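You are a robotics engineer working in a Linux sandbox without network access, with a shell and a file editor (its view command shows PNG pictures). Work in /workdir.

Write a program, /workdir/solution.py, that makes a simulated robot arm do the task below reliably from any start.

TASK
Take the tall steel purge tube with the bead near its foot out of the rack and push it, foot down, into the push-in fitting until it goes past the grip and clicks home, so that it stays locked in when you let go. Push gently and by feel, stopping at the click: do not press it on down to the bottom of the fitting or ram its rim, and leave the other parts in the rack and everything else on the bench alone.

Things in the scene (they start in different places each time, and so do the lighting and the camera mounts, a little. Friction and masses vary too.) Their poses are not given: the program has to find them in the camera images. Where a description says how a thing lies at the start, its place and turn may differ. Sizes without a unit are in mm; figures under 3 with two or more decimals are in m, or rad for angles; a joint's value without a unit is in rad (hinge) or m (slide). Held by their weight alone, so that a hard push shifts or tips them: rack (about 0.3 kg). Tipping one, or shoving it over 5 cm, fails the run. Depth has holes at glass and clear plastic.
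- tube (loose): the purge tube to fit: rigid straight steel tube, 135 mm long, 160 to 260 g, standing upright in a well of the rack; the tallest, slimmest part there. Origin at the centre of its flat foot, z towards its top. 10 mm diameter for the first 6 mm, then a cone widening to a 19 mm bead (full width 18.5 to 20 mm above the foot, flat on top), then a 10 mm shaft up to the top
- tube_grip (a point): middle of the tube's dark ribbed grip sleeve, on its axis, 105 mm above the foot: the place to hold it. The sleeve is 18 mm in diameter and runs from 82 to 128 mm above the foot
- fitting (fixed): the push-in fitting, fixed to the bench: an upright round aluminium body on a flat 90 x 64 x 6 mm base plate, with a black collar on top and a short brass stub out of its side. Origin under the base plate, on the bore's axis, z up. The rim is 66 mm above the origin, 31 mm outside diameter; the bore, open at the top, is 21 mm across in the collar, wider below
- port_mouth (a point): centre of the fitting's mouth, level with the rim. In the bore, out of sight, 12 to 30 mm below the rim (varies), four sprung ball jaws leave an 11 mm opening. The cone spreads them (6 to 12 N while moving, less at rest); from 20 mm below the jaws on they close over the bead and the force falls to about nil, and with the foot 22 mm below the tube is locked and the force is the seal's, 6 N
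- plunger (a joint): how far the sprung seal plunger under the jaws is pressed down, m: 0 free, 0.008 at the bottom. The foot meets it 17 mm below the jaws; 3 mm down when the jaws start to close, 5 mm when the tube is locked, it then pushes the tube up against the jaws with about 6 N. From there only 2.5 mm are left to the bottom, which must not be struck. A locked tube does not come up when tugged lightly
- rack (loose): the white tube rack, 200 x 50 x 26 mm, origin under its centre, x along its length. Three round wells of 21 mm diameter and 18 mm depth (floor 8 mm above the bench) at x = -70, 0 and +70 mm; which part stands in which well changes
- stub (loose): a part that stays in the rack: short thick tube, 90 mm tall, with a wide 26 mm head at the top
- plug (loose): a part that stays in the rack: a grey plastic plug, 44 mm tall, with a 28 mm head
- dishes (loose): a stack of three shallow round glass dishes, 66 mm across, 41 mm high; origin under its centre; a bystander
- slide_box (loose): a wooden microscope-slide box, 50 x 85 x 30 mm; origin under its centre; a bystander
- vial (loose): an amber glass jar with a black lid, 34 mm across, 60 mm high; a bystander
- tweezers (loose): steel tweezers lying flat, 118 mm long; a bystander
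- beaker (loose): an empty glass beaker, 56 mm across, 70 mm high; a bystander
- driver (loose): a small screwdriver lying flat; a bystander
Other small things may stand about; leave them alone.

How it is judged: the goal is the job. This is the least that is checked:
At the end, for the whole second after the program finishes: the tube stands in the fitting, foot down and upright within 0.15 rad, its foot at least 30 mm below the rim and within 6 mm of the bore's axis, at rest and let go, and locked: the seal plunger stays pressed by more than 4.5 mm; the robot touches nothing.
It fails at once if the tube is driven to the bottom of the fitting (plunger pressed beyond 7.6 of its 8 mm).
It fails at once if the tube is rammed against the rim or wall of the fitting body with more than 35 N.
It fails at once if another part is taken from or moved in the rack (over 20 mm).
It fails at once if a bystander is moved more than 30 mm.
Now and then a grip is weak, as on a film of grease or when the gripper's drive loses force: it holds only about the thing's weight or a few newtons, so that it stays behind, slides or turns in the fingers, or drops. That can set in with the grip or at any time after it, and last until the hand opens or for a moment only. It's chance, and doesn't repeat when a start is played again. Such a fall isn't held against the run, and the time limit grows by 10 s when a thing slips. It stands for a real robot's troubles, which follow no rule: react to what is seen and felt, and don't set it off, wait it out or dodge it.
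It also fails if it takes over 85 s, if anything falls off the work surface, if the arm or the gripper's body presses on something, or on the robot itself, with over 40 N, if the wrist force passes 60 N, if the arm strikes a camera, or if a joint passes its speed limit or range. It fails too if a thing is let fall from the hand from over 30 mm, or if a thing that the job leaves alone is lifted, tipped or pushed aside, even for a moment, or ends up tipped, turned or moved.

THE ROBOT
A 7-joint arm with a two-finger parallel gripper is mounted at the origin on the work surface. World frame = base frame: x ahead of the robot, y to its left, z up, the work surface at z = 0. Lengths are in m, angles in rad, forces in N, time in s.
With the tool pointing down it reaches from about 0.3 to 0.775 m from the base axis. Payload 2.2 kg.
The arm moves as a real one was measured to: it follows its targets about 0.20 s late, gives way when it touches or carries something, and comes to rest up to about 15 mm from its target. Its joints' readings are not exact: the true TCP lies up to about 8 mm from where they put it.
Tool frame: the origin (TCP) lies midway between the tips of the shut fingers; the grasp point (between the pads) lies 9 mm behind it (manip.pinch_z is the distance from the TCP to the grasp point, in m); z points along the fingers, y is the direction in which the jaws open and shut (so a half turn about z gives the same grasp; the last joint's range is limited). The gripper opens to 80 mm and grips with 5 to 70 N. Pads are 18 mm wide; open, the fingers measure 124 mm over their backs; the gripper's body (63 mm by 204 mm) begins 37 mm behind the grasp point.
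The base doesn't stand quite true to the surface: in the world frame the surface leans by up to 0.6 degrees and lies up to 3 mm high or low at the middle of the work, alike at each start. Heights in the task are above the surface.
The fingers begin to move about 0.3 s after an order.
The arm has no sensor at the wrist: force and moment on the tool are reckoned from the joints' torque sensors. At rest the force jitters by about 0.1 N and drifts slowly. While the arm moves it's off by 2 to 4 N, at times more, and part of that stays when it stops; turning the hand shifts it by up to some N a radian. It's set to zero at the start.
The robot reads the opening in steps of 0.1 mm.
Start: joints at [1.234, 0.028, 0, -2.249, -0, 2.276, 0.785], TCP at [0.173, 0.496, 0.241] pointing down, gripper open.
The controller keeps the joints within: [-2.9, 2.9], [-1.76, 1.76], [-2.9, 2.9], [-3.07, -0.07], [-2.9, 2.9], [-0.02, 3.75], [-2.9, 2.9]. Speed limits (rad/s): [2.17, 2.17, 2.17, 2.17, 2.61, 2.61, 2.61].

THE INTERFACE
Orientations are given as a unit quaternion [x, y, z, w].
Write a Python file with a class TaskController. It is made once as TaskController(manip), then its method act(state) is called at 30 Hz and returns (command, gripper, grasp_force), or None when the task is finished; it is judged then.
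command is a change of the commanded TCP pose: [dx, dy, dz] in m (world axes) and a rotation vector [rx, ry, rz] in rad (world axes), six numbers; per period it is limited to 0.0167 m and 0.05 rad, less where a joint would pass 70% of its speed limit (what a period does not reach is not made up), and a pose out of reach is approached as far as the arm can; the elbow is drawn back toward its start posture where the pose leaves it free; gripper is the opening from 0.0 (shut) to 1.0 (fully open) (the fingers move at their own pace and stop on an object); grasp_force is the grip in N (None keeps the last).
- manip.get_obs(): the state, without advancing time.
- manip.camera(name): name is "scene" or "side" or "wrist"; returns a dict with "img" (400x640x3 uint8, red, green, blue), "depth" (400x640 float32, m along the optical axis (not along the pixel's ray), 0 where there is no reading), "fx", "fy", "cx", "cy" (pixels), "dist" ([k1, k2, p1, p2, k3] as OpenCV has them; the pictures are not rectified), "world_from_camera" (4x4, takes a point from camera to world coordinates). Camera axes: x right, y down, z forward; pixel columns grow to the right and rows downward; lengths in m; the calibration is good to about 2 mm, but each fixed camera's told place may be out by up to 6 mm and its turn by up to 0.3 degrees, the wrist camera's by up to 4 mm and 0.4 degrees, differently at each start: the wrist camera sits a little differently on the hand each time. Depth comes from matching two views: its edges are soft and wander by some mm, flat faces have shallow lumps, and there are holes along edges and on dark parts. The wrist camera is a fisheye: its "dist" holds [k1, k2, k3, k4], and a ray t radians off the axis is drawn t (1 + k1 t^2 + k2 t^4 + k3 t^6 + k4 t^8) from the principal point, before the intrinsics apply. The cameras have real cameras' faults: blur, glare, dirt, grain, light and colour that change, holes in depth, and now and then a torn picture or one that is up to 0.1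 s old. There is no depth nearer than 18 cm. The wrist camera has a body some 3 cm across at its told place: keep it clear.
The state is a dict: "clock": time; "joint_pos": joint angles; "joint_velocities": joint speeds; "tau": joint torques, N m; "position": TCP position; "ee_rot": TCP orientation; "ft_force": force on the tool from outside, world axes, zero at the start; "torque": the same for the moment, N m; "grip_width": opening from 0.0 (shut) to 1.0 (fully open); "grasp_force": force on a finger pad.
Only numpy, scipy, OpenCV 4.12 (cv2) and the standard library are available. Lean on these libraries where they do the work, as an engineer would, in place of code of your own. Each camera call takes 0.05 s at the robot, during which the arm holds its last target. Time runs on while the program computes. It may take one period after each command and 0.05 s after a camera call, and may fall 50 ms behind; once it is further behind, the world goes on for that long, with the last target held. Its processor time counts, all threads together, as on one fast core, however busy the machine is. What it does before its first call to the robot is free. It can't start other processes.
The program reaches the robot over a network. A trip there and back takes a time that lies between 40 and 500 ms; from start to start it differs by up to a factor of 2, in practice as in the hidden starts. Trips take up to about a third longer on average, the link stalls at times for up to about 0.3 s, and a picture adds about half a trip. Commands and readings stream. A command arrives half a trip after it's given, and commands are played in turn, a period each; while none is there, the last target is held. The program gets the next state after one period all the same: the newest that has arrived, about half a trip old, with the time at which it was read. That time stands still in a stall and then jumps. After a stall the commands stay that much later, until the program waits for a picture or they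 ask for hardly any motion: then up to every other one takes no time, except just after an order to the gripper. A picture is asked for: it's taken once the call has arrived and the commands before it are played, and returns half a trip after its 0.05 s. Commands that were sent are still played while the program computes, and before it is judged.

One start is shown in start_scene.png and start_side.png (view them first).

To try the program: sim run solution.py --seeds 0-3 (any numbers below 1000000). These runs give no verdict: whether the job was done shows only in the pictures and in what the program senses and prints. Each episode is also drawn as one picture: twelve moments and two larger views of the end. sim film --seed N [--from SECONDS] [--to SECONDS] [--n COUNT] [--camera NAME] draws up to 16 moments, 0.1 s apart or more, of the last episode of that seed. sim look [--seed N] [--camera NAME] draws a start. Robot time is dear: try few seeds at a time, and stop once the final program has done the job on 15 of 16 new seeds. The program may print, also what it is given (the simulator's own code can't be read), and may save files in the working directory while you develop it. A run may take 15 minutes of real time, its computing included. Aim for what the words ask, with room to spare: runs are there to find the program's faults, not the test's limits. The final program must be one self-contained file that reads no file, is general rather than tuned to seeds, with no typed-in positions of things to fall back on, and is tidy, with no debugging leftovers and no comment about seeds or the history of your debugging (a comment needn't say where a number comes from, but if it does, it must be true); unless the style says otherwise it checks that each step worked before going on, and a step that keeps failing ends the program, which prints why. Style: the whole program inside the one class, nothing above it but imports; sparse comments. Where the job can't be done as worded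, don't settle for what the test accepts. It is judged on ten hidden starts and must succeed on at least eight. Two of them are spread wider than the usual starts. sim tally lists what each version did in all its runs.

View /workdir/start_scene.png

View /workdir/start_side.png

```bash
cd /workdir; ls -la; sim --help; sim run --help; sim look --help; sim film --help; nproc; python3 -V
```

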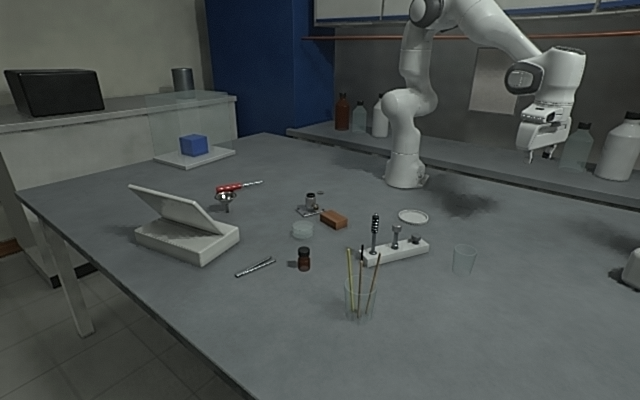

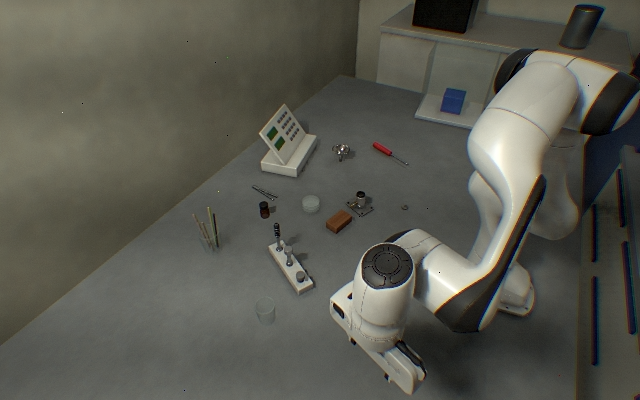

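```text
total 644
drwxr-xr-x  3 agent agent   4096 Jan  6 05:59 .
drwxr-xr-x 23 root  root    4096 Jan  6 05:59 ..
drwxr-xr-x  2 agent agent   4096 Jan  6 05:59 pics
-rw-r--r--  1 agent agent 301190 Jan  1  1970 start_scene.png
-rw-r--r--  1 agent agent 342642 Jan  1  1970 start_side.png
usage: sim [-h] {run,look,film,tally} ...

positional arguments:
  {run,look,film,tally}

options:
  -h, --help            show this help message and exit
usage: sim run [-h] [--seeds SEEDS] [--film] program

positional arguments:
  program

options:
  -h, --help     show this help message and exit
  --seeds SEEDS
  --film
usage: sim look [-h] [--seed SEED] [--camera CAMERA]

options:
  -h, --help       show this help message and exit
  --seed SEED
  --camera CAMERA
usage: sim film [-h] [--seed SEED] [--from START] [--to STOP] [--n N]
                [--camera CAMERA]

options:
  -h, --help       show this help message and exit
  --seed SEED
  --from START
  --to STOP
  --n N
  --camera CAMERA
4
Python 3.13.15
```

```bash
cd /workdir; sim look --seed 1 --camera wrist; sim look --seed 2; sim look --seed 3 --camera side; ls pics; python3 -c "import matplotlib; print('mpl')"; pip list 2>/dev/null
```

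```text
picture: /workdir/pics/look_1.png
picture: /workdir/pics/look_2.png
picture: /workdir/pics/look_3.png
look_1.png
look_2.png
look_3.png
Traceback (most recent call last):
  File "<string>", line 1, in <module>
    import matplotlib; print('mpl')
    ^^^^^^^^^^^^^^^^^
ModuleNotFoundError: No module named 'matplotlib'
```

View /workdir/pics/look_1.png

View /workdir/pics/look_2.png

View /workdir/pics/look_3.png

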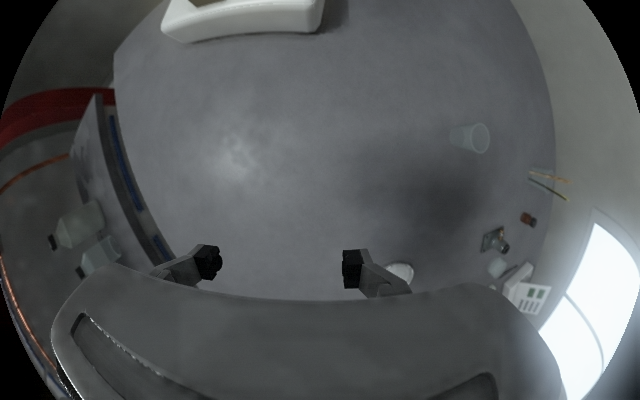

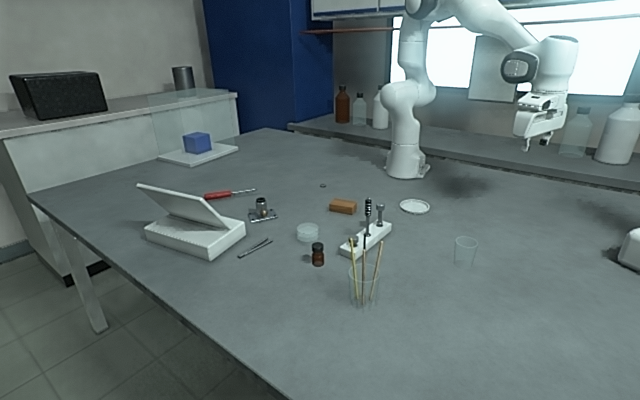

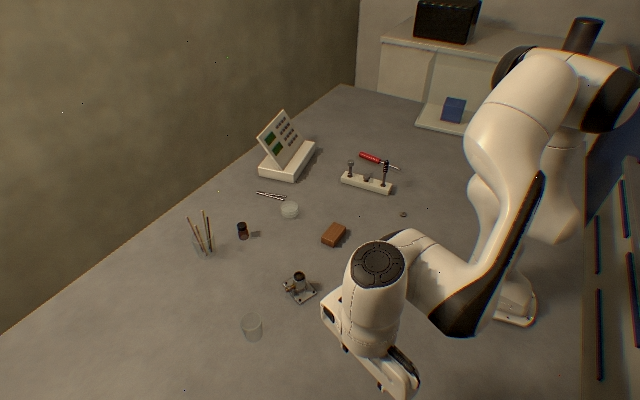

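```bash
cd /workdir; mkdir -p data dev; cat > dev/collect0.py <<'E'
import numpy as np, pickle, os, time, glob
class TaskController:
    def __init__(s, manip):
        s.m=manip
    def act(s, st):
        d={n:s.m.camera(n) for n in ("scene","side","wrist")}
        d['st']=st
        k=len(glob.glob('/workdir/data/s_*.pkl'))
        name='/workdir/data/s_%d.pkl'%int(time.time()*1e6%1e12)
        pickle.dump(d,open(name,'wb'))
        print(name, st, s.m.pinch_z, dir(s.m))
        for n in ("scene","side","wrist"):
            print(n,{k:v for k,v in d[n].items() if k not in('img','depth')})
        return None
E
time sim run dev/collect0.py --seeds 0-1; ls data
```

```text
seed 0: ran (2.26 s)
  peaks (forces smoothed over 0.04 s; joint_speed as a share of its limit): {'wrist_N': 0.04, 'joint_speed': 0.0}
  printed:
    /workdir/data/s_215237510240.pkl {'clock': 0.0, 'joint_pos': array([ 1.23389851e+00,  2.83948633e-02,  1.03009590e-04, -2.24895970e+00,
           -3.04711481e-07,  2.27618838e+00,  7.85402982e-01]), 'joint_velocities': array([-0.0021187 , -0.00127608, -0.00166516, -0.00023295,  0.00104355,
            0.00363048,  0.00015047]), 'tau': array([ 1.89569012e-01, -2.92458387e+01,  2.15169015e-01,  2.09693095e+01,
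            4.75652850e-01,  2.28797796e+00,  2.30234898e-02]), 'position': array([0.17343175, 0.49532933, 0.24067704]), 'ee_rot': array([ 8.15619002e-01,  5.78589063e-01, -4.76357146e-04,  3.36274811e-04]), 'ft_force': array([0., 0., 0.]), 'torque': array([-0.00170309, -0.00110162, -0.00256172]), 'grasp_force': 0.0, 'grip_width': 1.000136645962733} 0.0088 ['MotionError', '__class__', '__delattr__', '__dict__', '__dir__', '__doc__', '__eq__', '__format__', '__ge__', '__getattribute__', '__getstate__', '__gt__', '__hash__', '__init__', '__init_subclass__', '__le__', '__lt__', '__module__', '__ne__', '__new__', '__reduce__', '__reduce_ex__', '__repr__', '__setattr__', '__sizeof__', '__str__', '__subclasshook__', '__weakref__', 'camera', 'get_obs', 'pinch_z']
    scene {'fx': 352.73333333333335, 'fy': 352.73333333333335, 'cx': 319.5, 'cy': 199.5, 'dist': array([-0.05,  0.06,  0.  ,  0.  ,  0.  ]), 'world_from_camera': array([[-0.62256963,  0.34180414, -0.70397229,  1.3162315 ],
           [ 0.78255963,  0.27506581, -0.5585152 ,  0.61896307],
           [ 0.0027359 , -0.89861489, -0.43872974,  0.56697915],
           [ 0.        ,  0.        ,  0.        ,  1.        ]])}
    side {'fx': 360.09444444444443, 'fy': 359.6388888888889, 'cx': 323.3777777777778, 'cy': 199.73888888888888, 'dist': array([-0.0562 ,  0.06441,  0.0006 ,  0.00081, -0.02084]), 'world_from_camera': array([[-0.86164984, -0.34292918,  0.37411111,  0.10821018],
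           [-0.50740113,  0.56732825, -0.6486006 ,  0.77108652],
           [ 0.01018027, -0.74869101, -0.66284096,  0.88596162],
           [ 0.        ,  0.        ,  0.        ,  1.        ]])}
    wrist {'fx': 179.64, 'fy': 179.64, 'cx': 319.68666666666667, 'cy': 200.19333333333336, 'dist': array([ 0.07128, -0.02736,  0.00262, -0.00037]), 'world_from_camera': array([[ 9.43764786e-01, -3.14592616e-01, -1.01683400e-01,
             2.17287715e-01],
           [-3.30617642e-01, -8.97972180e-01, -2.90409949e-01,
             5.48082953e-01],
           [ 5.19612203e-05,  3.07697010e-01, -9.51484392e-01,
             3.33513815e-01],
           [ 0.00000000e+00,  0.00000000e+00,  0.00000000e+00,
             1.00000000e+00]])}
seed 1: ran (1.9 s)
  peaks (forces smoothed over 0.04 s; joint_speed as a share of its limit): {'wrist_N': 0.04, 'joint_speed': 0.0}
  printed:
    /workdir/data/s_215234829091.pkl {'clock': 0.0, 'joint_pos': array([ 1.23390039e+00,  2.83965883e-02,  1.00384598e-04, -2.24896158e+00,
            2.27006569e-07,  2.27619336e+00,  7.85399261e-01]), 'joint_velocities': array([-0.00181331, -0.0005005 ,  0.00231921,  0.00157371,  0.0013057 ,
            0.00204528,  0.00074878]), 'tau': array([ 1.90104203e-01, -2.92418564e+01,  2.17083465e-01,  2.09740500e+01,
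            4.79200256e-01,  2.28950746e+00,  2.29611373e-02]), 'position': array([0.17343213, 0.49532938, 0.24067576]), 'ee_rot': array([ 8.15618240e-01,  5.78590138e-01, -4.75890629e-04,  3.35739804e-04]), 'ft_force': array([0., 0., 0.]), 'torque': array([ 0.00252793, -0.00578379,  0.00171119]), 'grasp_force': 0.0, 'grip_width': 1.000136645962733} 0.0088 ['MotionError', '__class__', '__delattr__', '__dict__', '__dir__', '__doc__', '__eq__', '__format__', '__ge__', '__getattribute__', '__getstate__', '__gt__', '__hash__', '__init__', '__init_subclass__', '__le__', '__lt__', '__module__', '__ne__', '__new__', '__reduce__', '__reduce_ex__', '__repr__', '__setattr__', '__sizeof__', '__str__', '__subclasshook__', '__weakref__', 'camera', 'get_obs', 'pinch_z']
    scene {'fx': 352.73333333333335, 'fy': 352.73333333333335, 'cx': 319.5, 'cy': 199.5, 'dist': array([-0.05,  0.06,  0.  ,  0.  ,  0.  ]), 'world_from_camera': array([[-6.02507148e-01,  3.34707411e-01, -7.24538533e-01,
             1.31965615e+00],
           [ 7.98112880e-01,  2.53794536e-01, -5.46446854e-01,
             5.95192454e-01],
           [ 9.84108936e-04, -9.07501671e-01, -4.20047318e-01,
             5.30247957e-01],
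           [ 0.00000000e+00,  0.00000000e+00,  0.00000000e+00,
             1.00000000e+00]])}
    side {'fx': 360.09444444444443, 'fy': 359.6388888888889, 'cx': 323.3777777777778, 'cy': 199.73888888888888, 'dist': array([-0.0562 ,  0.06441,  0.0006 ,  0.00081, -0.02084]), 'world_from_camera': array([[-0.87684019, -0.30774512,  0.36938357,  0.1073248 ],
           [-0.48036605,  0.59272361, -0.64647287,  0.78579655],
           [-0.01999349, -0.74429272, -0.6675542 ,  0.90141028],
           [ 0.        ,  0.        ,  0.        ,  1.        ]])}
    wrist {'fx': 179.64, 'fy': 179.64, 'cx': 319.68666666666667, 'cy': 200.19333333333336, 'dist': array([ 0.07128, -0.02736,  0.00262, -0.00037]), 'world_from_camera': array([[ 9.43764845e-01, -3.14592559e-01, -1.01683036e-01,
             2.17290087e-01],
           [-3.30617475e-01, -8.97972220e-01, -2.90410015e-01,
             5.48081842e-01],
           [ 5.22878862e-05,  3.07696952e-01, -9.51484410e-01,
             3.33513444e-01],
           [ 0.00000000e+00,  0.00000000e+00,  0.00000000e+00,
             1.00000000e+00]])}
2 run
s_215234829091.pkl
s_215237510240.pkl

real	0m13.140s
user	0m0.070s
sys	0m0.016s
```

```bash
cd /workdir; rm data/s_*; cat > dev/collect0.py <<'E'
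import numpy as np, pickle, os, time, glob
from scipy.spatial.transform import Rotation as R
class TaskController:
    def __init__(s, manip):
        s.m=manip; s.g=s.run(); next(s.g)
    def act(s, st):
        try: return s.g.send(st)
        except StopIteration: return None
    def run(s):
        st=yield
        D=[]
        for n in ("scene","side","scene","side"):
            D.append((n,s.m.camera(n),st))
        p=st['position'].copy(); r=R.from_quat(st['ee_rot']); log=[]
        for goal in ([0.45,0.18,0.25],[0.45,-0.15,0.25]):
            rg=R.from_quat([1,0,0,0])
            N=60; dp=np.array(goal)-p; dr=(rg*r.inv()).as_rotvec()
            u=np.diff((1-np.cos(np.linspace(0,np.pi,N+1)))/2)
            for k in list(u)+[0]*30:
                p=p+dp*k
                st=yield (np.r_[dp*k,dr*k],1.0,None)
                log.append((p.copy(),st))
            r=rg
            D.append(('wrist',s.m.camera('wrist'),st))
            print(p,st['position'],st['ft_force'],st['ee_rot'],st['clock'])
        name='/workdir/data/s_%d.pkl'%int(time.time()*1e6%1e12)
        pickle.dump((D,log),open(name,'wb')); print(name)
E
time sim run dev/collect0.py --seeds 0-7 > o.txt; cat o.txt
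cat > dev/ren.py <<'E'
import re,sys,os
seed=None
for l in open('/workdir/o.txt'):
    m=re.match(r'seed (\d+)',l)
    if m: seed=m.group(1)
    m=re.search(r'(/workdir/data/(\w+?)_\d+\.pkl)',l)
    if m and os.path.exists(m.group(1)): os.rename(m.group(1),'/workdir/data/%s%s.pkl'%(m.group(2),seed))
E
python3 dev/ren.py; ls data
```

```text
seed 0: ran (9.23 s)
  peaks (forces smoothed over 0.04 s; joint_speed as a share of its limit): {'wrist_N': 0.84, 'joint_speed': 0.21}
  printed:
    [0.45 0.18 0.25] [0.44491295 0.17744044 0.24833703] [ 3.80866762 -5.3434729  -0.78635211] [ 0.99996875  0.00757534 -0.00189754  0.00123012] 4.1833
    [ 0.45 -0.15  0.25] [ 0.44444583 -0.14811024  0.24861434] [ 4.91228348 -4.58914026 -1.21835543] [ 0.99996561 -0.00416034 -0.00465919  0.00545547] 7.525
    /workdir/data/s_215288980332.pkl
seed 1: ran (8.49 s)
  peaks (forces smoothed over 0.04 s; joint_speed as a share of its limit): {'wrist_N': 0.84, 'joint_speed': 0.21}
  printed:
    [0.45 0.18 0.25] [0.44497089 0.17730274 0.24837145] [-6.58303964  2.08469911 -0.3486249 ] [ 0.99996913  0.00749438 -0.00171608  0.00161824] 3.75
    [ 0.45 -0.15  0.25] [ 0.44441892 -0.14817178  0.24863992] [-7.19699385  2.01694541  0.08415309] [ 0.99996499 -0.00415723 -0.00470063  0.00553555] 6.95
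    /workdir/data/s_215290651518.pkl
seed 2: ran (8.74 s)
  peaks (forces smoothed over 0.04 s; joint_speed as a share of its limit): {'wrist_N': 0.84, 'joint_speed': 0.21}
  printed:
    [0.45 0.18 0.25] [0.44496023 0.17733253 0.24836603] [-0.76075874 -3.00973664  0.78659215] [ 0.99996912  0.00750743 -0.00176314  0.00151231] 3.9
    [ 0.45 -0.15  0.25] [ 0.44442608 -0.14816221  0.2486353 ] [-1.30472298 -2.08309816 -0.45097675] [ 0.99996514 -0.00416345 -0.00468854  0.00551361] 7.1417
    /workdir/data/s_215291421843.pkl
seed 3: ran (9.09 s)
  peaks (forces smoothed over 0.04 s; joint_speed as a share of its limit): {'wrist_N': 0.84, 'joint_speed': 0.21}
  printed:
    [0.45 0.18 0.25] [0.44492694 0.17740377 0.24834717] [-1.41034058 -3.16041249 -2.09525086] [ 0.9999689   0.00755042 -0.0018655   0.00130513] 4.1
    [ 0.45 -0.15  0.25] [ 0.44444429 -0.1481262   0.24862649] [-0.53742688 -1.6789847   0.06796988] [ 0.99996553 -0.00416207 -0.00466019  0.00546708] 7.4083
    /workdir/data/s_215290733918.pkl
seed 4: ran (8.82 s)
  peaks (forces smoothed over 0.04 s; joint_speed as a share of its limit): {'wrist_N': 0.84, 'joint_speed': 0.21}
  printed:
    [0.45 0.18 0.25] [0.44496359 0.17732129 0.24836871] [1.95142299 5.26327921 1.25510906] [ 0.99996915  0.00749987 -0.00174688  0.00154657] 3.8167
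    [ 0.45 -0.15  0.25] [ 0.44442049 -0.1481694   0.24863655] [2.36836442 3.90200973 1.64262363] [ 0.99996502 -0.00416157 -0.00469835  0.00552827] 7.2417
    /workdir/data/s_215320558313.pkl
seed 5: ran (8.57 s)
  peaks (forces smoothed over 0.04 s; joint_speed as a share of its limit): {'wrist_N': 0.84, 'joint_speed': 0.21}
  printed:
    [0.45 0.18 0.25] [0.44492852 0.17740732 0.24835098] [ 4.10606815 -2.15662566 -0.67832755] [ 0.99996902  0.00753645 -0.00186161  0.00130211] 3.6833
    [ 0.45 -0.15  0.25] [ 0.44441941 -0.14817045  0.24863916] [ 5.21654811 -1.34532758 -0.06547428] [ 0.99996497 -0.00416108 -0.00470103  0.00553566] 7.025
    /workdir/data/s_215321882250.pkl
seed 6: ran (9.12 s)
  peaks (forces smoothed over 0.04 s; joint_speed as a share of its limit): {'wrist_N': 0.84, 'joint_speed': 0.21}
  printed:
    [0.45 0.18 0.25] [0.44492304 0.17740785 0.24834584] [ 2.89299539 -5.34377118 -0.7199465 ] [ 0.99996888  0.00755376 -0.00186815  0.00130358] 4.1167
    [ 0.45 -0.15  0.25] [ 0.44444096 -0.14812118  0.24862142] [ 1.5562012  -3.89288414 -0.43316047] [ 0.99996552 -0.00416459 -0.00466462  0.00546457] 7.425
    /workdir/data/s_215320464540.pkl
seed 7: ran (8.86 s)
  peaks (forces smoothed over 0.04 s; joint_speed as a share of its limit): {'wrist_N': 0.84, 'joint_speed': 0.21}
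  printed:
    [0.45 0.18 0.25] [0.44494815 0.1773578  0.24836144] [-0.44942359 -3.32562053 -0.89837012] [ 0.99996906  0.00752223 -0.00179453  0.00144367] 3.9583
    [ 0.45 -0.15  0.25] [ 0.44443037 -0.14814768  0.24863447] [-0.10968421 -2.88285469  2.54764393] [ 0.99996528 -0.00416343 -0.0046754   0.00549879] 7.225
    /workdir/data/s_215323206919.pkl
seed 0 drawn, picture: /workdir/pics/film_10_0.png
seed 1 drawn, picture: /workdir/pics/film_10_1.png
seed 2 drawn, picture: /workdir/pics/film_10_2.png
seed 3 drawn, picture: /workdir/pics/film_10_3.png
seed 4 drawn, picture: /workdir/pics/film_10_4.png
seed 5 drawn, picture: /workdir/pics/film_10_5.png
seed 6 drawn, picture: /workdir/pics/film_10_6.png
seed 7 drawn, picture: /workdir/pics/film_10_7.png
8 run
s0.pkl
s1.pkl
s2.pkl
s3.pkl
s4.pkl
s5.pkl
s6.pkl
s7.pkl

real	1m15.317s
user	0m0.072s
sys	0m0.019s
```

```bash
cd /workdir; cat > dev/v.py <<'E'
import pickle,cv2,numpy as np
def cloud(c,name):
    h,w=c['depth'].shape
    uv=np.stack(np.meshgrid(np.arange(w),np.arange(h)),-1).reshape(-1,1,2).astype(np.float64)
    K=np.array([[c['fx'],0,c['cx']],[0,c['fy'],c['cy']],[0,0,1]])
    n=cv2.fisheye.undistortPoints(uv,K,c['dist']) if name=='wrist' else cv2.undistortPoints(uv,K,c['dist'])
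    P=np.c_[n[:,0],np.ones(h*w)]*c['depth'].reshape(-1,1)
    T=c['world_from_camera']; ok=c['depth'].ravel()>0
    return (P@T[:3,:3].T+T[:3,3])[ok], c['img'].reshape(-1,3)[ok]
def top(P,C,res=.002):
    m=(P[:,0]>.2)&(P[:,0]<.9)&(abs(P[:,1])<.45)&(P[:,2]<.17); P=P[m];C=C[m]
    o=np.argsort(P[:,2]);P=P[o];C=C[o]
    i=((P[:,0]-.2)/res).astype(int); j=((P[:,1]+.45)/res).astype(int)
    H=np.zeros((351,451,3),np.uint8); I=H.copy()
    H[i,j]=cv2.applyColorMap(np.clip((P[:,2]+.01)/.15*255,0,255).astype(np.uint8)[:,None],cv2.COLORMAP_TURBO)[:,0]; I[i,j]=C[:,::-1]
    return H,I
if __name__=='__main__':
  for s in (0,3):
    D,log=pickle.load(open(f'data/s{s}.pkl','rb'))
    t=[np.vstack(top(*cloud(c,n))) for n,c,_ in [D[0],D[1],D[4],D[5]]]
    cv2.imwrite(f'pics/top{s}.png',np.hstack(t))
    cv2.imwrite(f'pics/w{s}.png',cv2.resize(np.vstack([np.hstack([c['img'][...,::-1],cv2.applyColorMap((np.clip(c['depth']/.5,0,1)*255).astype(np.uint8),cv2.COLORMAP_TURBO)]) for n,c,_ in D[4:]]),None,fx=1.4,fy=1.4))
E
python3 dev/v.py
```

View /workdir/pics/top0.png

View /workdir/pics/w0.png

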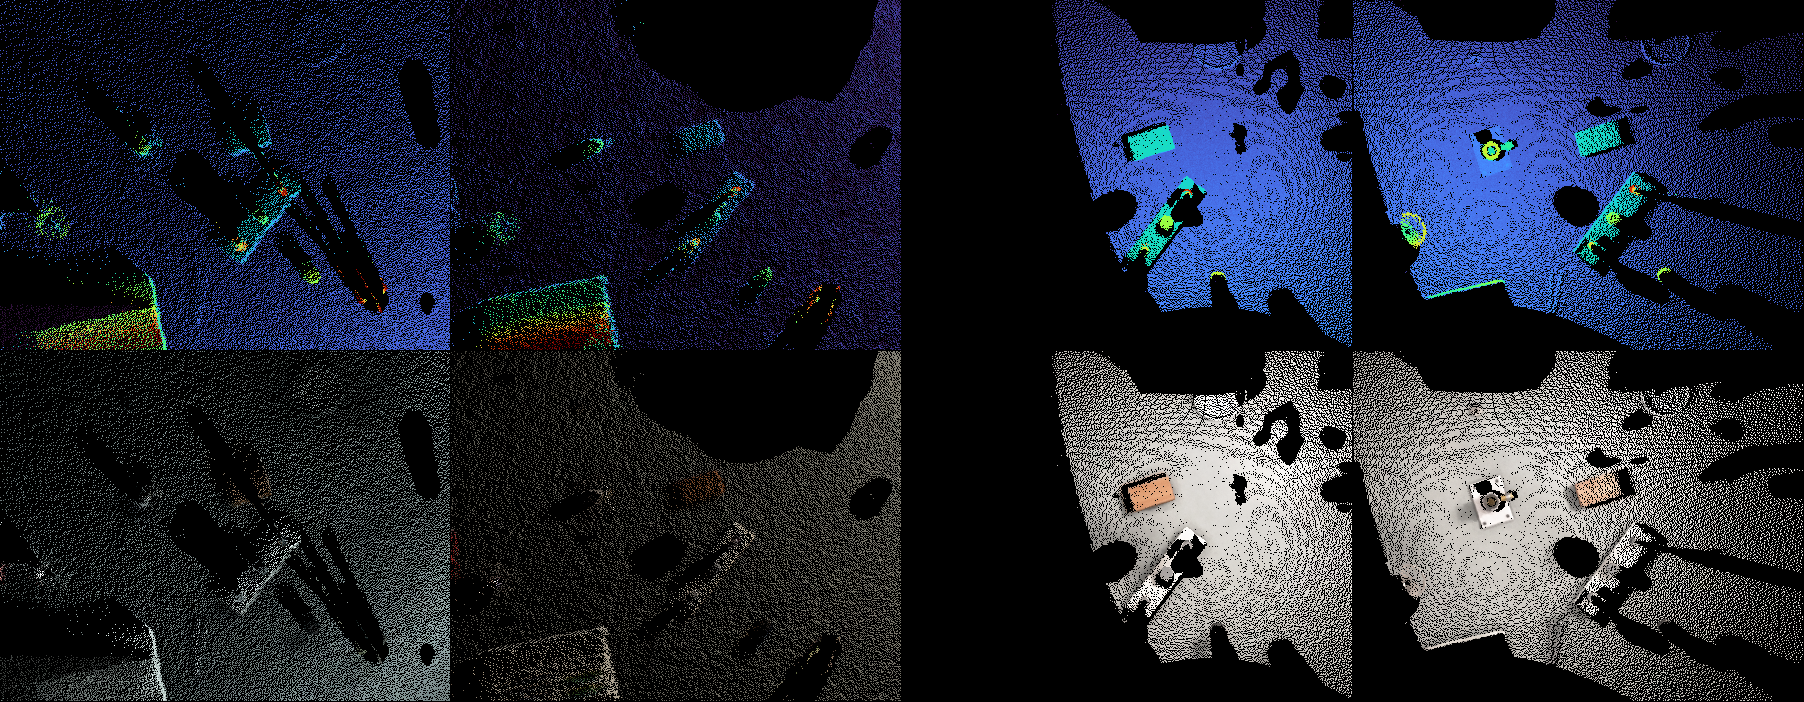

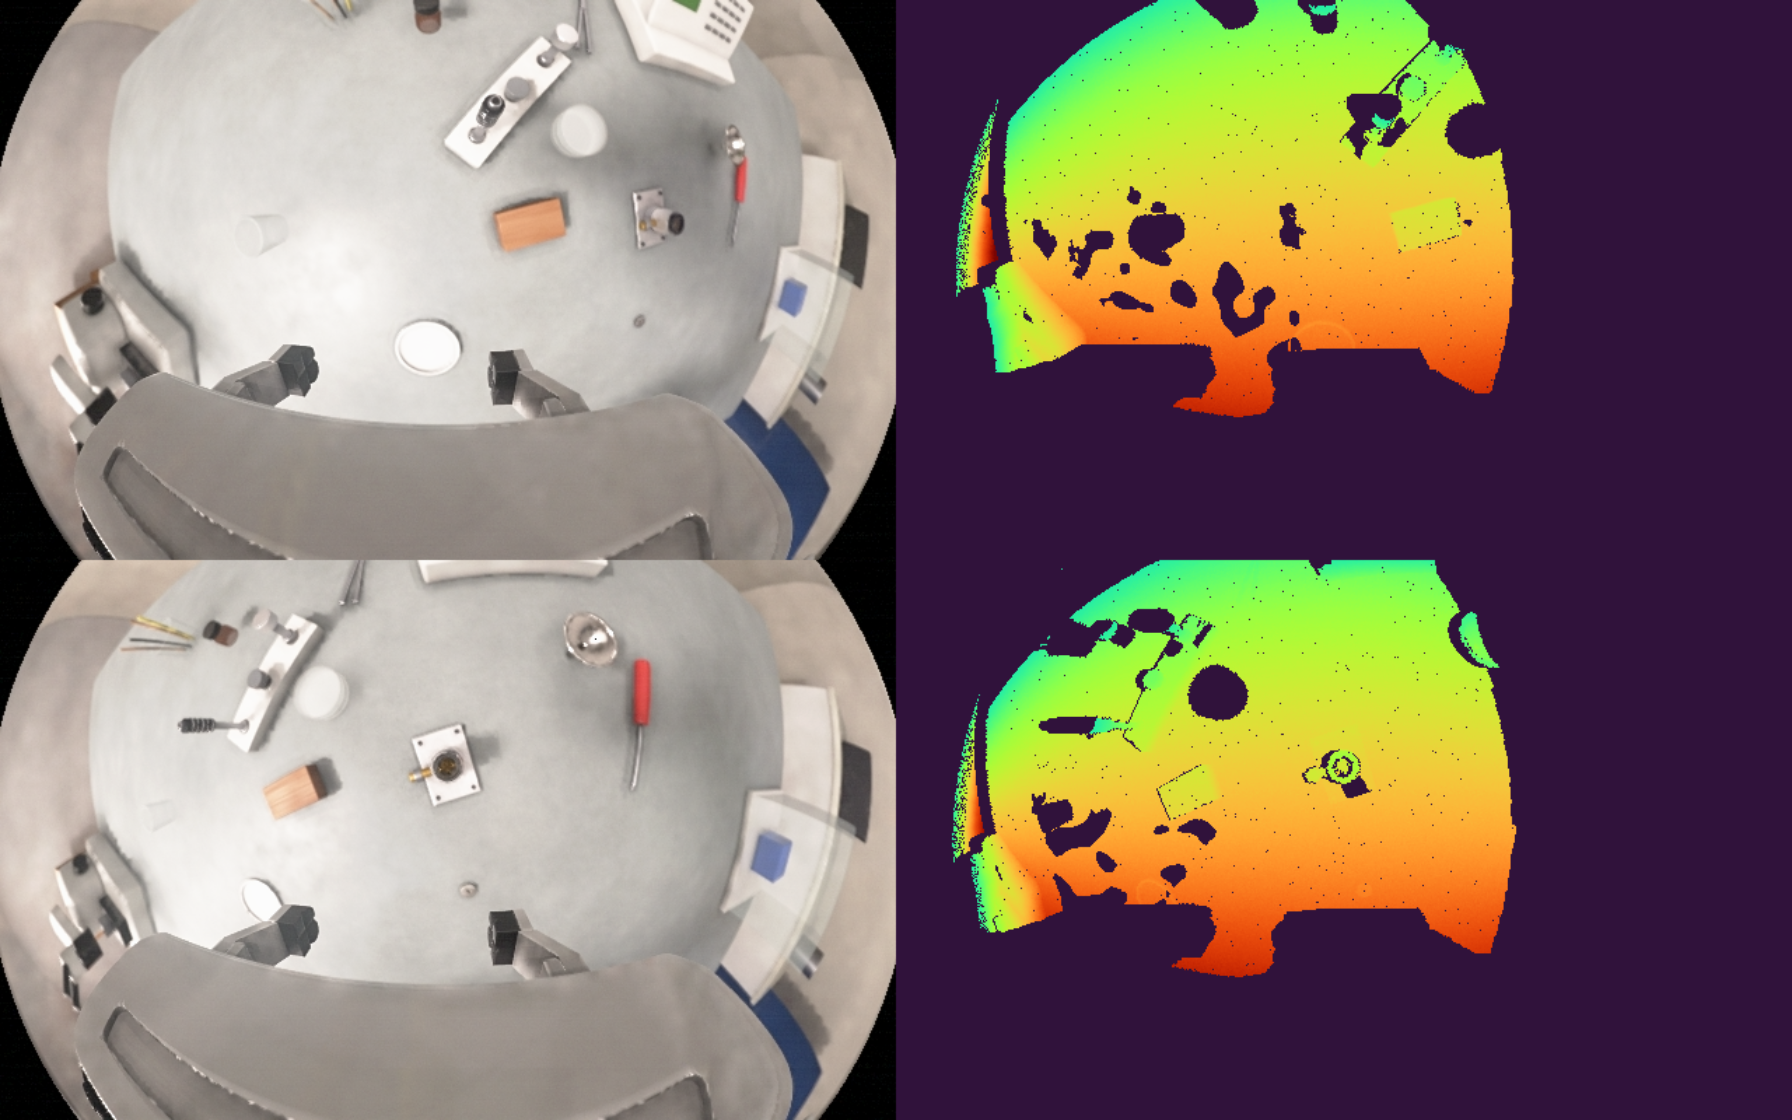

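```bash
cd /workdir; cat > dev/v2.py <<'E'
from v import *
rows=[];r2=[]
for s in range(8):
    D,log=pickle.load(open(f'data/s{s}.pkl','rb'))
    rows.append(np.hstack([c['img'][:300,80:560,::-1] for n,c,_ in D[4:]]))
    PC=[cloud(c,n) for n,c,_ in D[:4]]
    r2.append(top(np.vstack([p for p,c in PC]),np.vstack([c for p,c in PC]))[0])
cv2.imwrite('pics/a.png',np.hstack([np.vstack(rows[:4]),np.vstack(rows[4:])]))
cv2.imwrite('pics/b.png',np.vstack([np.hstack(r2[:4]),np.hstack(r2[4:])]))
D,log=pickle.load(open(f'data/s1.pkl','rb'))
for p,st in log[::4]: print(round(st['clock'],3),np.round(p*1e3,1),np.round((st['position']-p)*1e3,1),np.round(st['ft_force'],1))
E
python3 dev/v2.py
```

View /workdir/pics/a.png

View /workdir/pics/b.png

```text
0.783 [173.6 495.1 240.7] [-0.2  0.2 -0. ] [-0.  0. -0.]
0.917 [178.1 490.  240.8] [-4.7  5.4 -0.2] [-0. -0.  0.]
1.05 [188.5 478.1 241.2] [-15.   17.1  -0.5] [-0.3  0.   0.2]
1.183 [204.2 460.2 241.7] [-27.6  32.8  -2.3] [-0.8  1.4  0.7]
1.317 [224.7 436.9 242.4] [-37.5  47.9  -5.7] [-1.1  2.2  2. ]
1.45 [248.9 409.2 243.2] [-44.5  60.   -7.9] [-0.9  1.5  0.4]
1.583 [275.9 378.5 244.1] [-49.4  68.6  -8.2] [-0.4  2.2 -0.4]
1.717 [304.5 345.9 245.1] [-52.9  73.7  -7.6] [-1.7  0.7 -0.1]
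1.85 [333.3 313.  246.1] [-54.3  75.1  -6.8] [-3.2  0.9 -0.3]
1.983 [361.3 281.2 247. ] [-53.5  72.9  -6. ] [-2.3  0.9  1.4]
2.117 [387.  251.8 247.9] [-50.9  67.7  -5.4] [-3.  -0.8 -0.7]
2.25 [409.5 226.2 248.6] [-46.4  60.   -4.7] [-2.4  1.8 -0.1]
2.383 [427.7 205.4 249.2] [-41.6  49.1  -5.2] [-4.2  2.3 -0.9]
2.517 [440.8 190.5 249.7] [-36.4  36.1  -4.8] [-5.8  1.2 -0.6]
2.65 [448.3 181.9 249.9] [-28.2  22.6  -2.4] [-5.3  1.1 -0.1]
2.783 [450. 180. 250.] [-17.4   8.9  -0.6] [-6.3  1.8 -0.8]
2.917 [450. 180. 250.] [-9.2 -0.3 -0.5] [-7.   1.1 -0.9]
3.05 [450. 180. 250.] [-5.6 -3.7 -1.3] [-6.8  1.5  0.1]
3.183 [450. 180. 250.] [-5.1 -3.2 -1.9] [-7.1  1.8  0.2]
3.317 [450. 180. 250.] [-5.3 -2.2 -2. ] [-7.   1.5  0.3]
3.45 [450. 180. 250.] [-5.3 -2.1 -1.9] [-7.1  1.6  0.4]
3.583 [450. 180. 250.] [-5.2 -2.4 -1.7] [-6.7  2.   0. ]
3.717 [450. 180. 250.] [-5.  -2.7 -1.6] [-6.7  2.  -0.2]
4.05 [450. 178. 250.] [-4.9 -0.9 -1.6] [-6.9  2.4 -0.4]
4.183 [450. 169. 250.] [-4.9  7.9 -1.7] [-6.9  2.5 -0.5]
4.317 [450.  153.4 250. ] [-4.4 22.2 -1.6] [-7.1  3.2 -0.4]
4.45 [450.  131.7 250. ] [-2.1 38.2 -1.6] [-7.7  2.5 -1.3]
4.583 [450.  104.9 250. ] [ 1.5 53.1 -2.3] [-6.7  2.5 -0.6]
4.717 [450.   74.1 250. ] [ 4.4 64.6 -4.5] [-6.5  3.  -0.6]
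4.85 [450.   40.8 250. ] [ 6.2 71.5 -5.6] [-4.8  1.7  1.7]
4.983 [450.    6.4 250. ] [ 7.2 74.3 -5.4] [-5.8  0.1  0.5]
5.117 [450.  -27.7 250. ] [ 7.1 74.  -4.6] [-5.2  2.6  1.4]
5.25 [450.  -59.9 250. ] [ 6.3 71.  -3.9] [-5.5  3.6  0.6]
5.383 [450.  -88.8 250. ] [ 5.1 65.5 -3.4] [-5.4  1.7  0.8]
5.517 [ 450.  -113.2  250. ] [ 2.3 57.8 -3.9] [-5.4  1.4  0.7]
5.65 [ 450. -132.  250.] [-1.8 48.5 -4. ] [-7.1  1.3 -0.9]
5.783 [ 450.  -144.4  250. ] [-4.7 37.1 -2.4] [-6.1  0.   0.6]
5.917 [ 450.  -149.8  250. ] [-6.  23.6 -0.7] [-7.1  1.6  0.4]
6.05 [ 450. -150.  250.] [-6.4 10.5 -0.3] [-6.6  0.9  0.6]
6.183 [ 450. -150.  250.] [-6.5  3.  -0.8] [-7.3  1.1 -0.2]
6.317 [ 450. -150.  250.] [-6.   1.6 -1.4] [-8.   2.  -0.1]
6.45 [ 450. -150.  250.] [-5.5  2.3 -1.6] [-8.   1.9  0.1]
6.583 [ 450. -150.  250.] [-5.3  2.6 -1.6] [-7.6  1.7 -0.1]
6.717 [ 450. -150.  250.] [-5.5  2.2 -1.5] [-7.6  1.8  0.1]
6.85 [ 450. -150.  250.] [-5.5  1.9 -1.4] [-7.3  2.   0.1]
```

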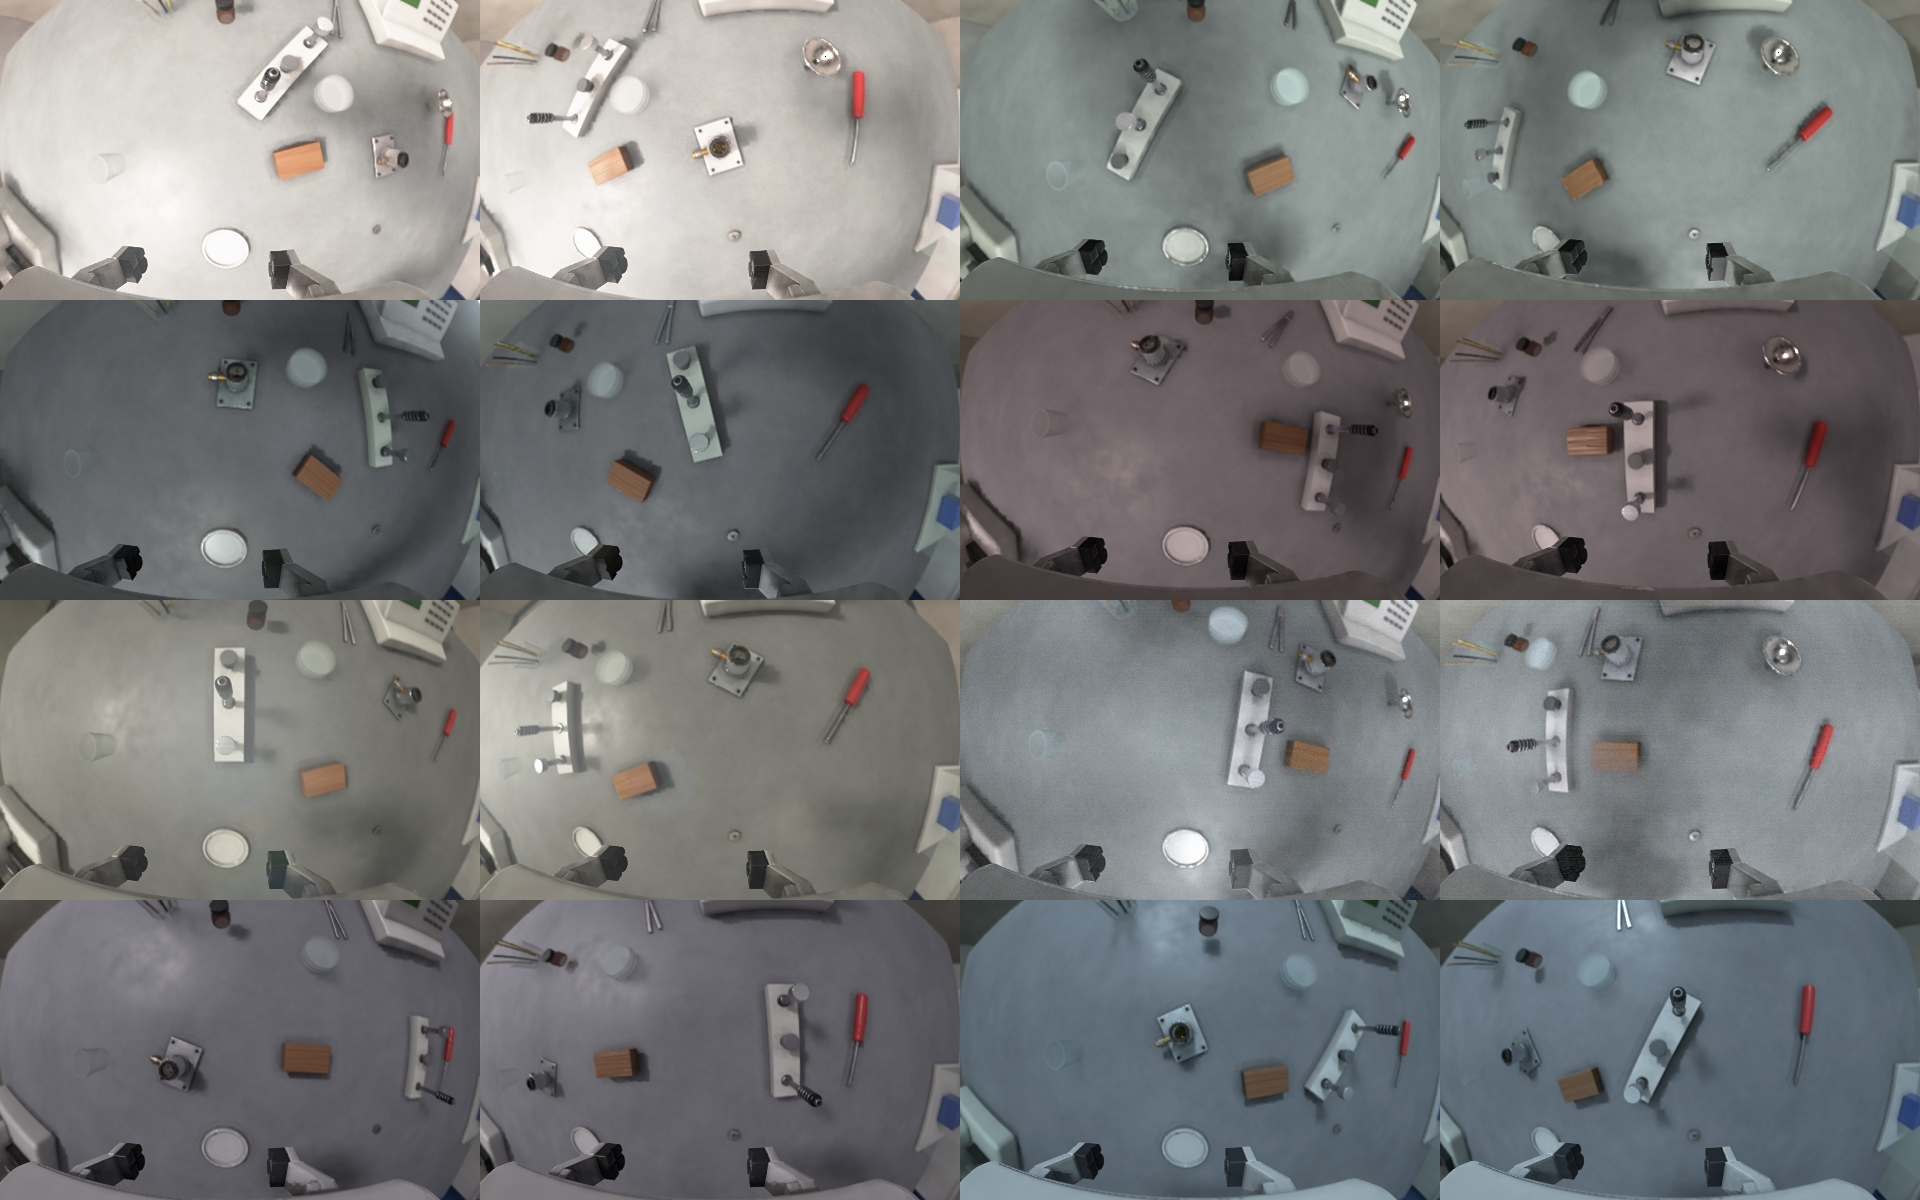

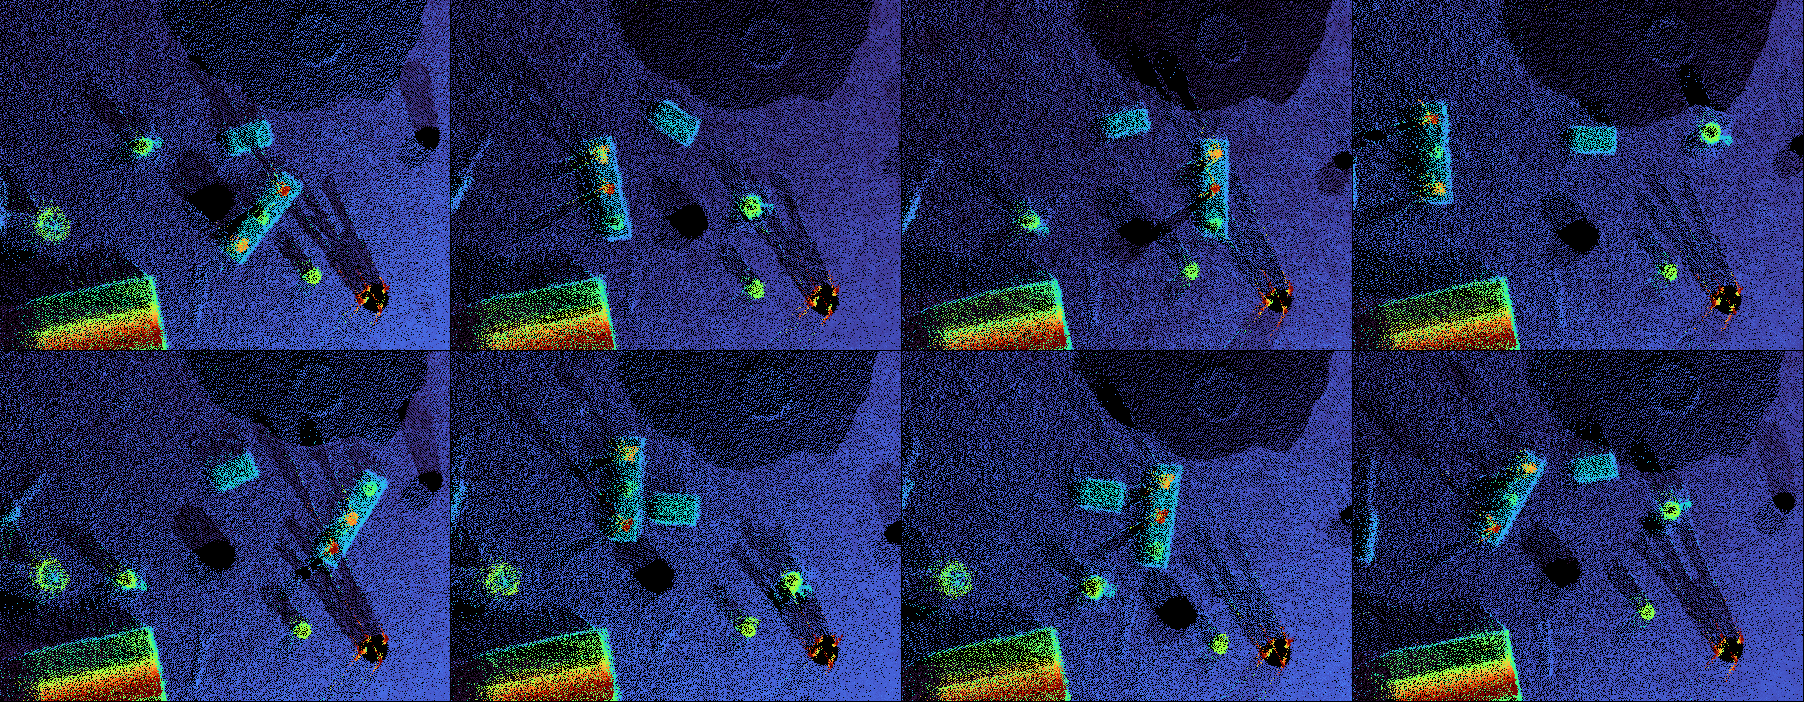

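```bash
cd /workdir; cat > dev/coarse.py <<'E'
from v import *
from scipy import ndimage
import time
def level(P):
    Q=P[(np.abs(P[:,2])<.03)][::7]
    A=np.c_[Q[:,:2],np.ones(len(Q))]; keep=np.ones(len(Q),bool)
    for tol in (.012,.006,.004,.004):
        c=np.linalg.lstsq(A[keep],Q[keep,2],rcond=None)[0]
        keep=np.abs(A@c-Q[:,2])<tol
    return c
def survey(shots):
    pts=[]
    for n,c in shots:
        P,_=cloud(c,n); r=np.hypot(P[:,0],P[:,1])
        P=P[(r>.25)&(r<.85)&(P[:,0]>.15)&(P[:,2]<.25)&(P[:,2]>-.03)]
        k=level(P); P[:,2]-=P[:,:2]@k[:2]+k[2]; pts.append(P)
    P=np.vstack(pts); res=.004; o=np.array([.15,-.85]); shape=(176,426)
    ij=((P[:,:2]-o)/res).astype(int)
    def layer(a,b):
        m=(P[:,2]>a)&(P[:,2]<b); return np.bincount(np.ravel_multi_index(ij[m].T,shape),minlength=shape[0]*shape[1]).reshape(shape).astype(np.float32)
    floor=layer(-.01,.01); deck=layer(.016,.036); 
    ev=(deck>0).astype(np.float32)-(floor>0)
    g=np.mgrid[-32:33,-32:33]*res
    best=(-1e9,)
    tall=layer(.105,.15)
    for a in np.radians(np.arange(0,180,4)):
        u=np.abs(g[0]*np.cos(a)+g[1]*np.sin(a)); v=np.abs(-g[0]*np.sin(a)+g[1]*np.cos(a))
        inner=(u<.1)&(v<.025); outer=(u<.115)&(v<.04)&~((u<.104)&(v<.029))
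        s=cv2.filter2D(ev,-1,inner.astype(np.float32),borderType=0)-cv2.filter2D((layer(.016,.036)>0).astype(np.float32) if 0 else (deck>0).astype(np.float32),-1,outer.astype(np.float32),borderType=0)
        i=np.unravel_index(s.argmax(),shape)
        if s[i]>best[0]: best=(s[i],o+(np.array(i)+.5)*res,a)
    sc,c,a=best
    wells=[c+t*np.array([np.cos(a),np.sin(a)]) for t in (-.07,0,.07)]
    cnt=[((np.linalg.norm(P[:,:2]-w,axis=1)<.02)&(P[:,2]>.108)&(P[:,2]<.15)).sum() for w in wells]
    w=wells[np.argmax(cnt)]
    t=np.median(P[(np.linalg.norm(P[:,:2]-w,axis=1)<.02)&(P[:,2]>.1)&(P[:,2]<.15)],0)
    mid=layer(.042,.075); high=layer(.082,.25); rr=np.hypot(*g)
    f=lambda im,k:cv2.filter2D((im>0).astype(np.float32),-1,k.astype(np.float32),borderType=0)
    s=f(mid,rr<.019)-f(mid,(rr>.026)&(rr<.045))-2*f(high,rr<.03)
    C=[]
    for i in np.argwhere((s==ndimage.maximum_filter(s,15))&(s>8)):
        xy=o+(i+.5)*res; d=np.linalg.norm(P[:,:2]-xy,axis=1)
        if min(np.linalg.norm(xy-w) for w in wells)<.04: continue
        C.append((int(s[tuple(i)]),xy.round(3),np.percentile(P[d<.018,2],90).round(4),np.median(P[(d>.022)&(d<.031)&(P[:,2]<.02),2]).round(4),np.median(P[(d>.06)&(d<.075)&(P[:,2]<.02),2]).round(4)))
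    return sc,c,a,cnt,w,t,sorted(C,key=lambda c:-c[0])
if __name__=='__main__':
  for s in range(8):
    D,log=pickle.load(open(f'data/s{s}.pkl','rb'))
    for sub in (D[:2],D[:4]):
        t=time.time(); r=survey([(n,c) for n,c,_ in sub]); print(s,round(time.time()-t,2),r[0].round(),r[1],np.degrees(r[2]).round(),np.array(r[3]),r[4].round(3),r[5].round(3))
        for c in r[-1]: print('     ',*c)
E
python3 dev/coarse.py
```

```text
0 1.16 394.0 [0.636 0.072] 140.0 [ 0  0 93] [0.582 0.117] [0.581 0.12  0.12 ]
      51 [0.748 0.176] 0.061 -0.0007 -0.0
      51 [0.752 0.176] 0.0611 -0.0003 -0.0001
      45 [ 0.492 -0.164] 0.0604 0.0063 0.0005
0 1.3 416.0 [0.636 0.072] 140.0 [  0   0 187] [0.582 0.117] [0.581 0.12  0.12 ]
      53 [ 0.492 -0.164] 0.0614 0.0061 0.0005
      51 [0.748 0.172] 0.0604 -0.0006 -0.0001
      51 [0.748 0.176] 0.0604 -0.0004 -0.0001
      51 [0.752 0.176] 0.0604 -0.0003 -0.0001
1 1.02 295.0 [ 0.576 -0.136] 12.0 [ 0 71  0] [ 0.576 -0.136] [ 0.579 -0.131  0.12 ]
      56 [0.612 0.152] 0.0634 0.0081 0.0001
      54 [0.78 0.16] 0.0613 -0.0005 -0.0001
1 1.22 360.0 [ 0.576 -0.136] 12.0 [  0 146   0] [ 0.576 -0.136] [ 0.58  -0.131  0.12 ]
      57 [0.612 0.148] 0.064 0.0078 0.0001
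      56 [0.78  0.156] 0.0615 -0.0003 -0.0001
2 0.96 388.0 [0.576 0.172] 0.0 [ 0 82  0] [0.576 0.172] [0.578 0.177 0.123]
      51 [0.74  0.128] 0.0605 0.0002 0.0002
      42 [ 0.644 -0.192] 0.062 0.0055 0.0001
2 1.21 422.0 [0.58  0.172] 0.0 [  0 168   0] [0.58  0.172] [0.577 0.177 0.123]
      52 [0.744 0.128] 0.0603 0.0002 0.0002
      40 [ 0.648 -0.192] 0.0614 0.0059 0.0001
3 0.94 247.0 [ 0.508 -0.288] 0.0 [57  0  0] [ 0.438 -0.288] [ 0.437 -0.288  0.123]
      52 [0.464 0.268] 0.0622 0.0058 0.0003
      51 [0.744 0.18 ] 0.061 0.001 0.0003
3 1.17 316.0 [ 0.504 -0.288] 0.0 [110   0   0] [ 0.434 -0.288] [ 0.437 -0.287  0.123]
      54 [0.464 0.264] 0.0632 0.006 0.0003
      53 [0.744 0.18 ] 0.0612 0.0005 0.0003
4 0.96 427.0 [0.536 0.252] 148.0 [115   0   0] [0.595 0.215] [0.597 0.219 0.121]
      51 [0.756 0.152] 0.0617 0.0 0.0003
      51 [0.756 0.156] 0.0616 -0.0 0.0003
      51 [0.76  0.156] 0.0615 0.0001 0.0003
      44 [ 0.656 -0.192] 0.061 0.0053 0.0003
4 1.19 442.0 [0.532 0.252] 148.0 [223   0   0] [0.591 0.215] [0.597 0.219 0.122]
      57 [0.756 0.152] 0.0615 0.0002 0.0002
      44 [ 0.656 -0.192] 0.0621 0.0053 0.0003
5 0.98 349.0 [ 0.472 -0.096] 0.0 [ 0  0 71] [ 0.542 -0.096] [ 0.55  -0.097  0.122]
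      53 [0.66  0.232] 0.0624 0.0064 -0.0001
      53 [0.664 0.232] 0.0625 0.0064 -0.0001
      48 [0.748 0.144] 0.0603 -0.0007 -0.0001
      48 [0.752 0.144] 0.0602 -0.0007 -0.0002
5 0.93 362.0 [ 0.476 -0.1  ] 0.0 [  0   0 140] [ 0.546 -0.1  ] [ 0.551 -0.097  0.121]
      57 [0.748 0.144] 0.0605 -0.0006 -0.0002
      55 [0.66  0.232] 0.0624 0.0061 0.0001
      9 [ 0.788 -0.28 ] 0.0527 0.0015 -0.0002
6 1.06 366.0 [0.528 0.068] 172.0 [ 0 95  0] [0.528 0.068] [0.533 0.07  0.121]
      59 [ 0.676 -0.064] 0.0629 0.0057 -0.0004
      59 [0.788 0.188] 0.0608 -0.0005 -0.0005
6 1.14 396.0 [0.528 0.064] 172.0 [  0 188   0] [0.528 0.064] [0.534 0.07  0.121]
      63 [0.788 0.188] 0.0607 -0.0004 -0.0004
      57 [ 0.672 -0.064] 0.0629 0.0063 -0.0001
7 1.05 306.0 [ 0.496 -0.136] 148.0 [65  0  0] [ 0.555 -0.173] [ 0.556 -0.164  0.118]
      47 [0.52  0.184] 0.0628 0.0059 0.0001
      42 [0.724 0.14 ] 0.0606 0.0002 0.0002
      9 [0.272 0.744] 0.0457 0.0004 -0.0001
      9 [0.272 0.748] 0.0457 0.0003 -0.0001
      9 [0.272 0.752] 0.0457 0.0008 0.0002
      9 [0.272 0.756] 0.0458 0.0009 0.0004
7 1.21 348.0 [ 0.496 -0.136] 148.0 [131   0   0] [ 0.555 -0.173] [ 0.556 -0.164  0.119]
      50 [0.516 0.184] 0.0621 0.0059 0.0001
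      50 [0.516 0.188] 0.0616 0.0058 0.0001
      50 [0.52  0.184] 0.0618 0.0063 -0.0
      44 [0.72  0.136] 0.061 0.0 0.0
      10 [0.272 0.744] 0.0444 0.0006 -0.0004
      10 [0.272 0.748] 0.0447 0.0005 -0.0002
      10 [0.272 0.752] 0.045 0.0006 -0.0002
      10 [0.272 0.756] 0.0456 0.0007 -0.0001
      10 [0.276 0.74 ] 0.0438 0.0008 -0.0005
```

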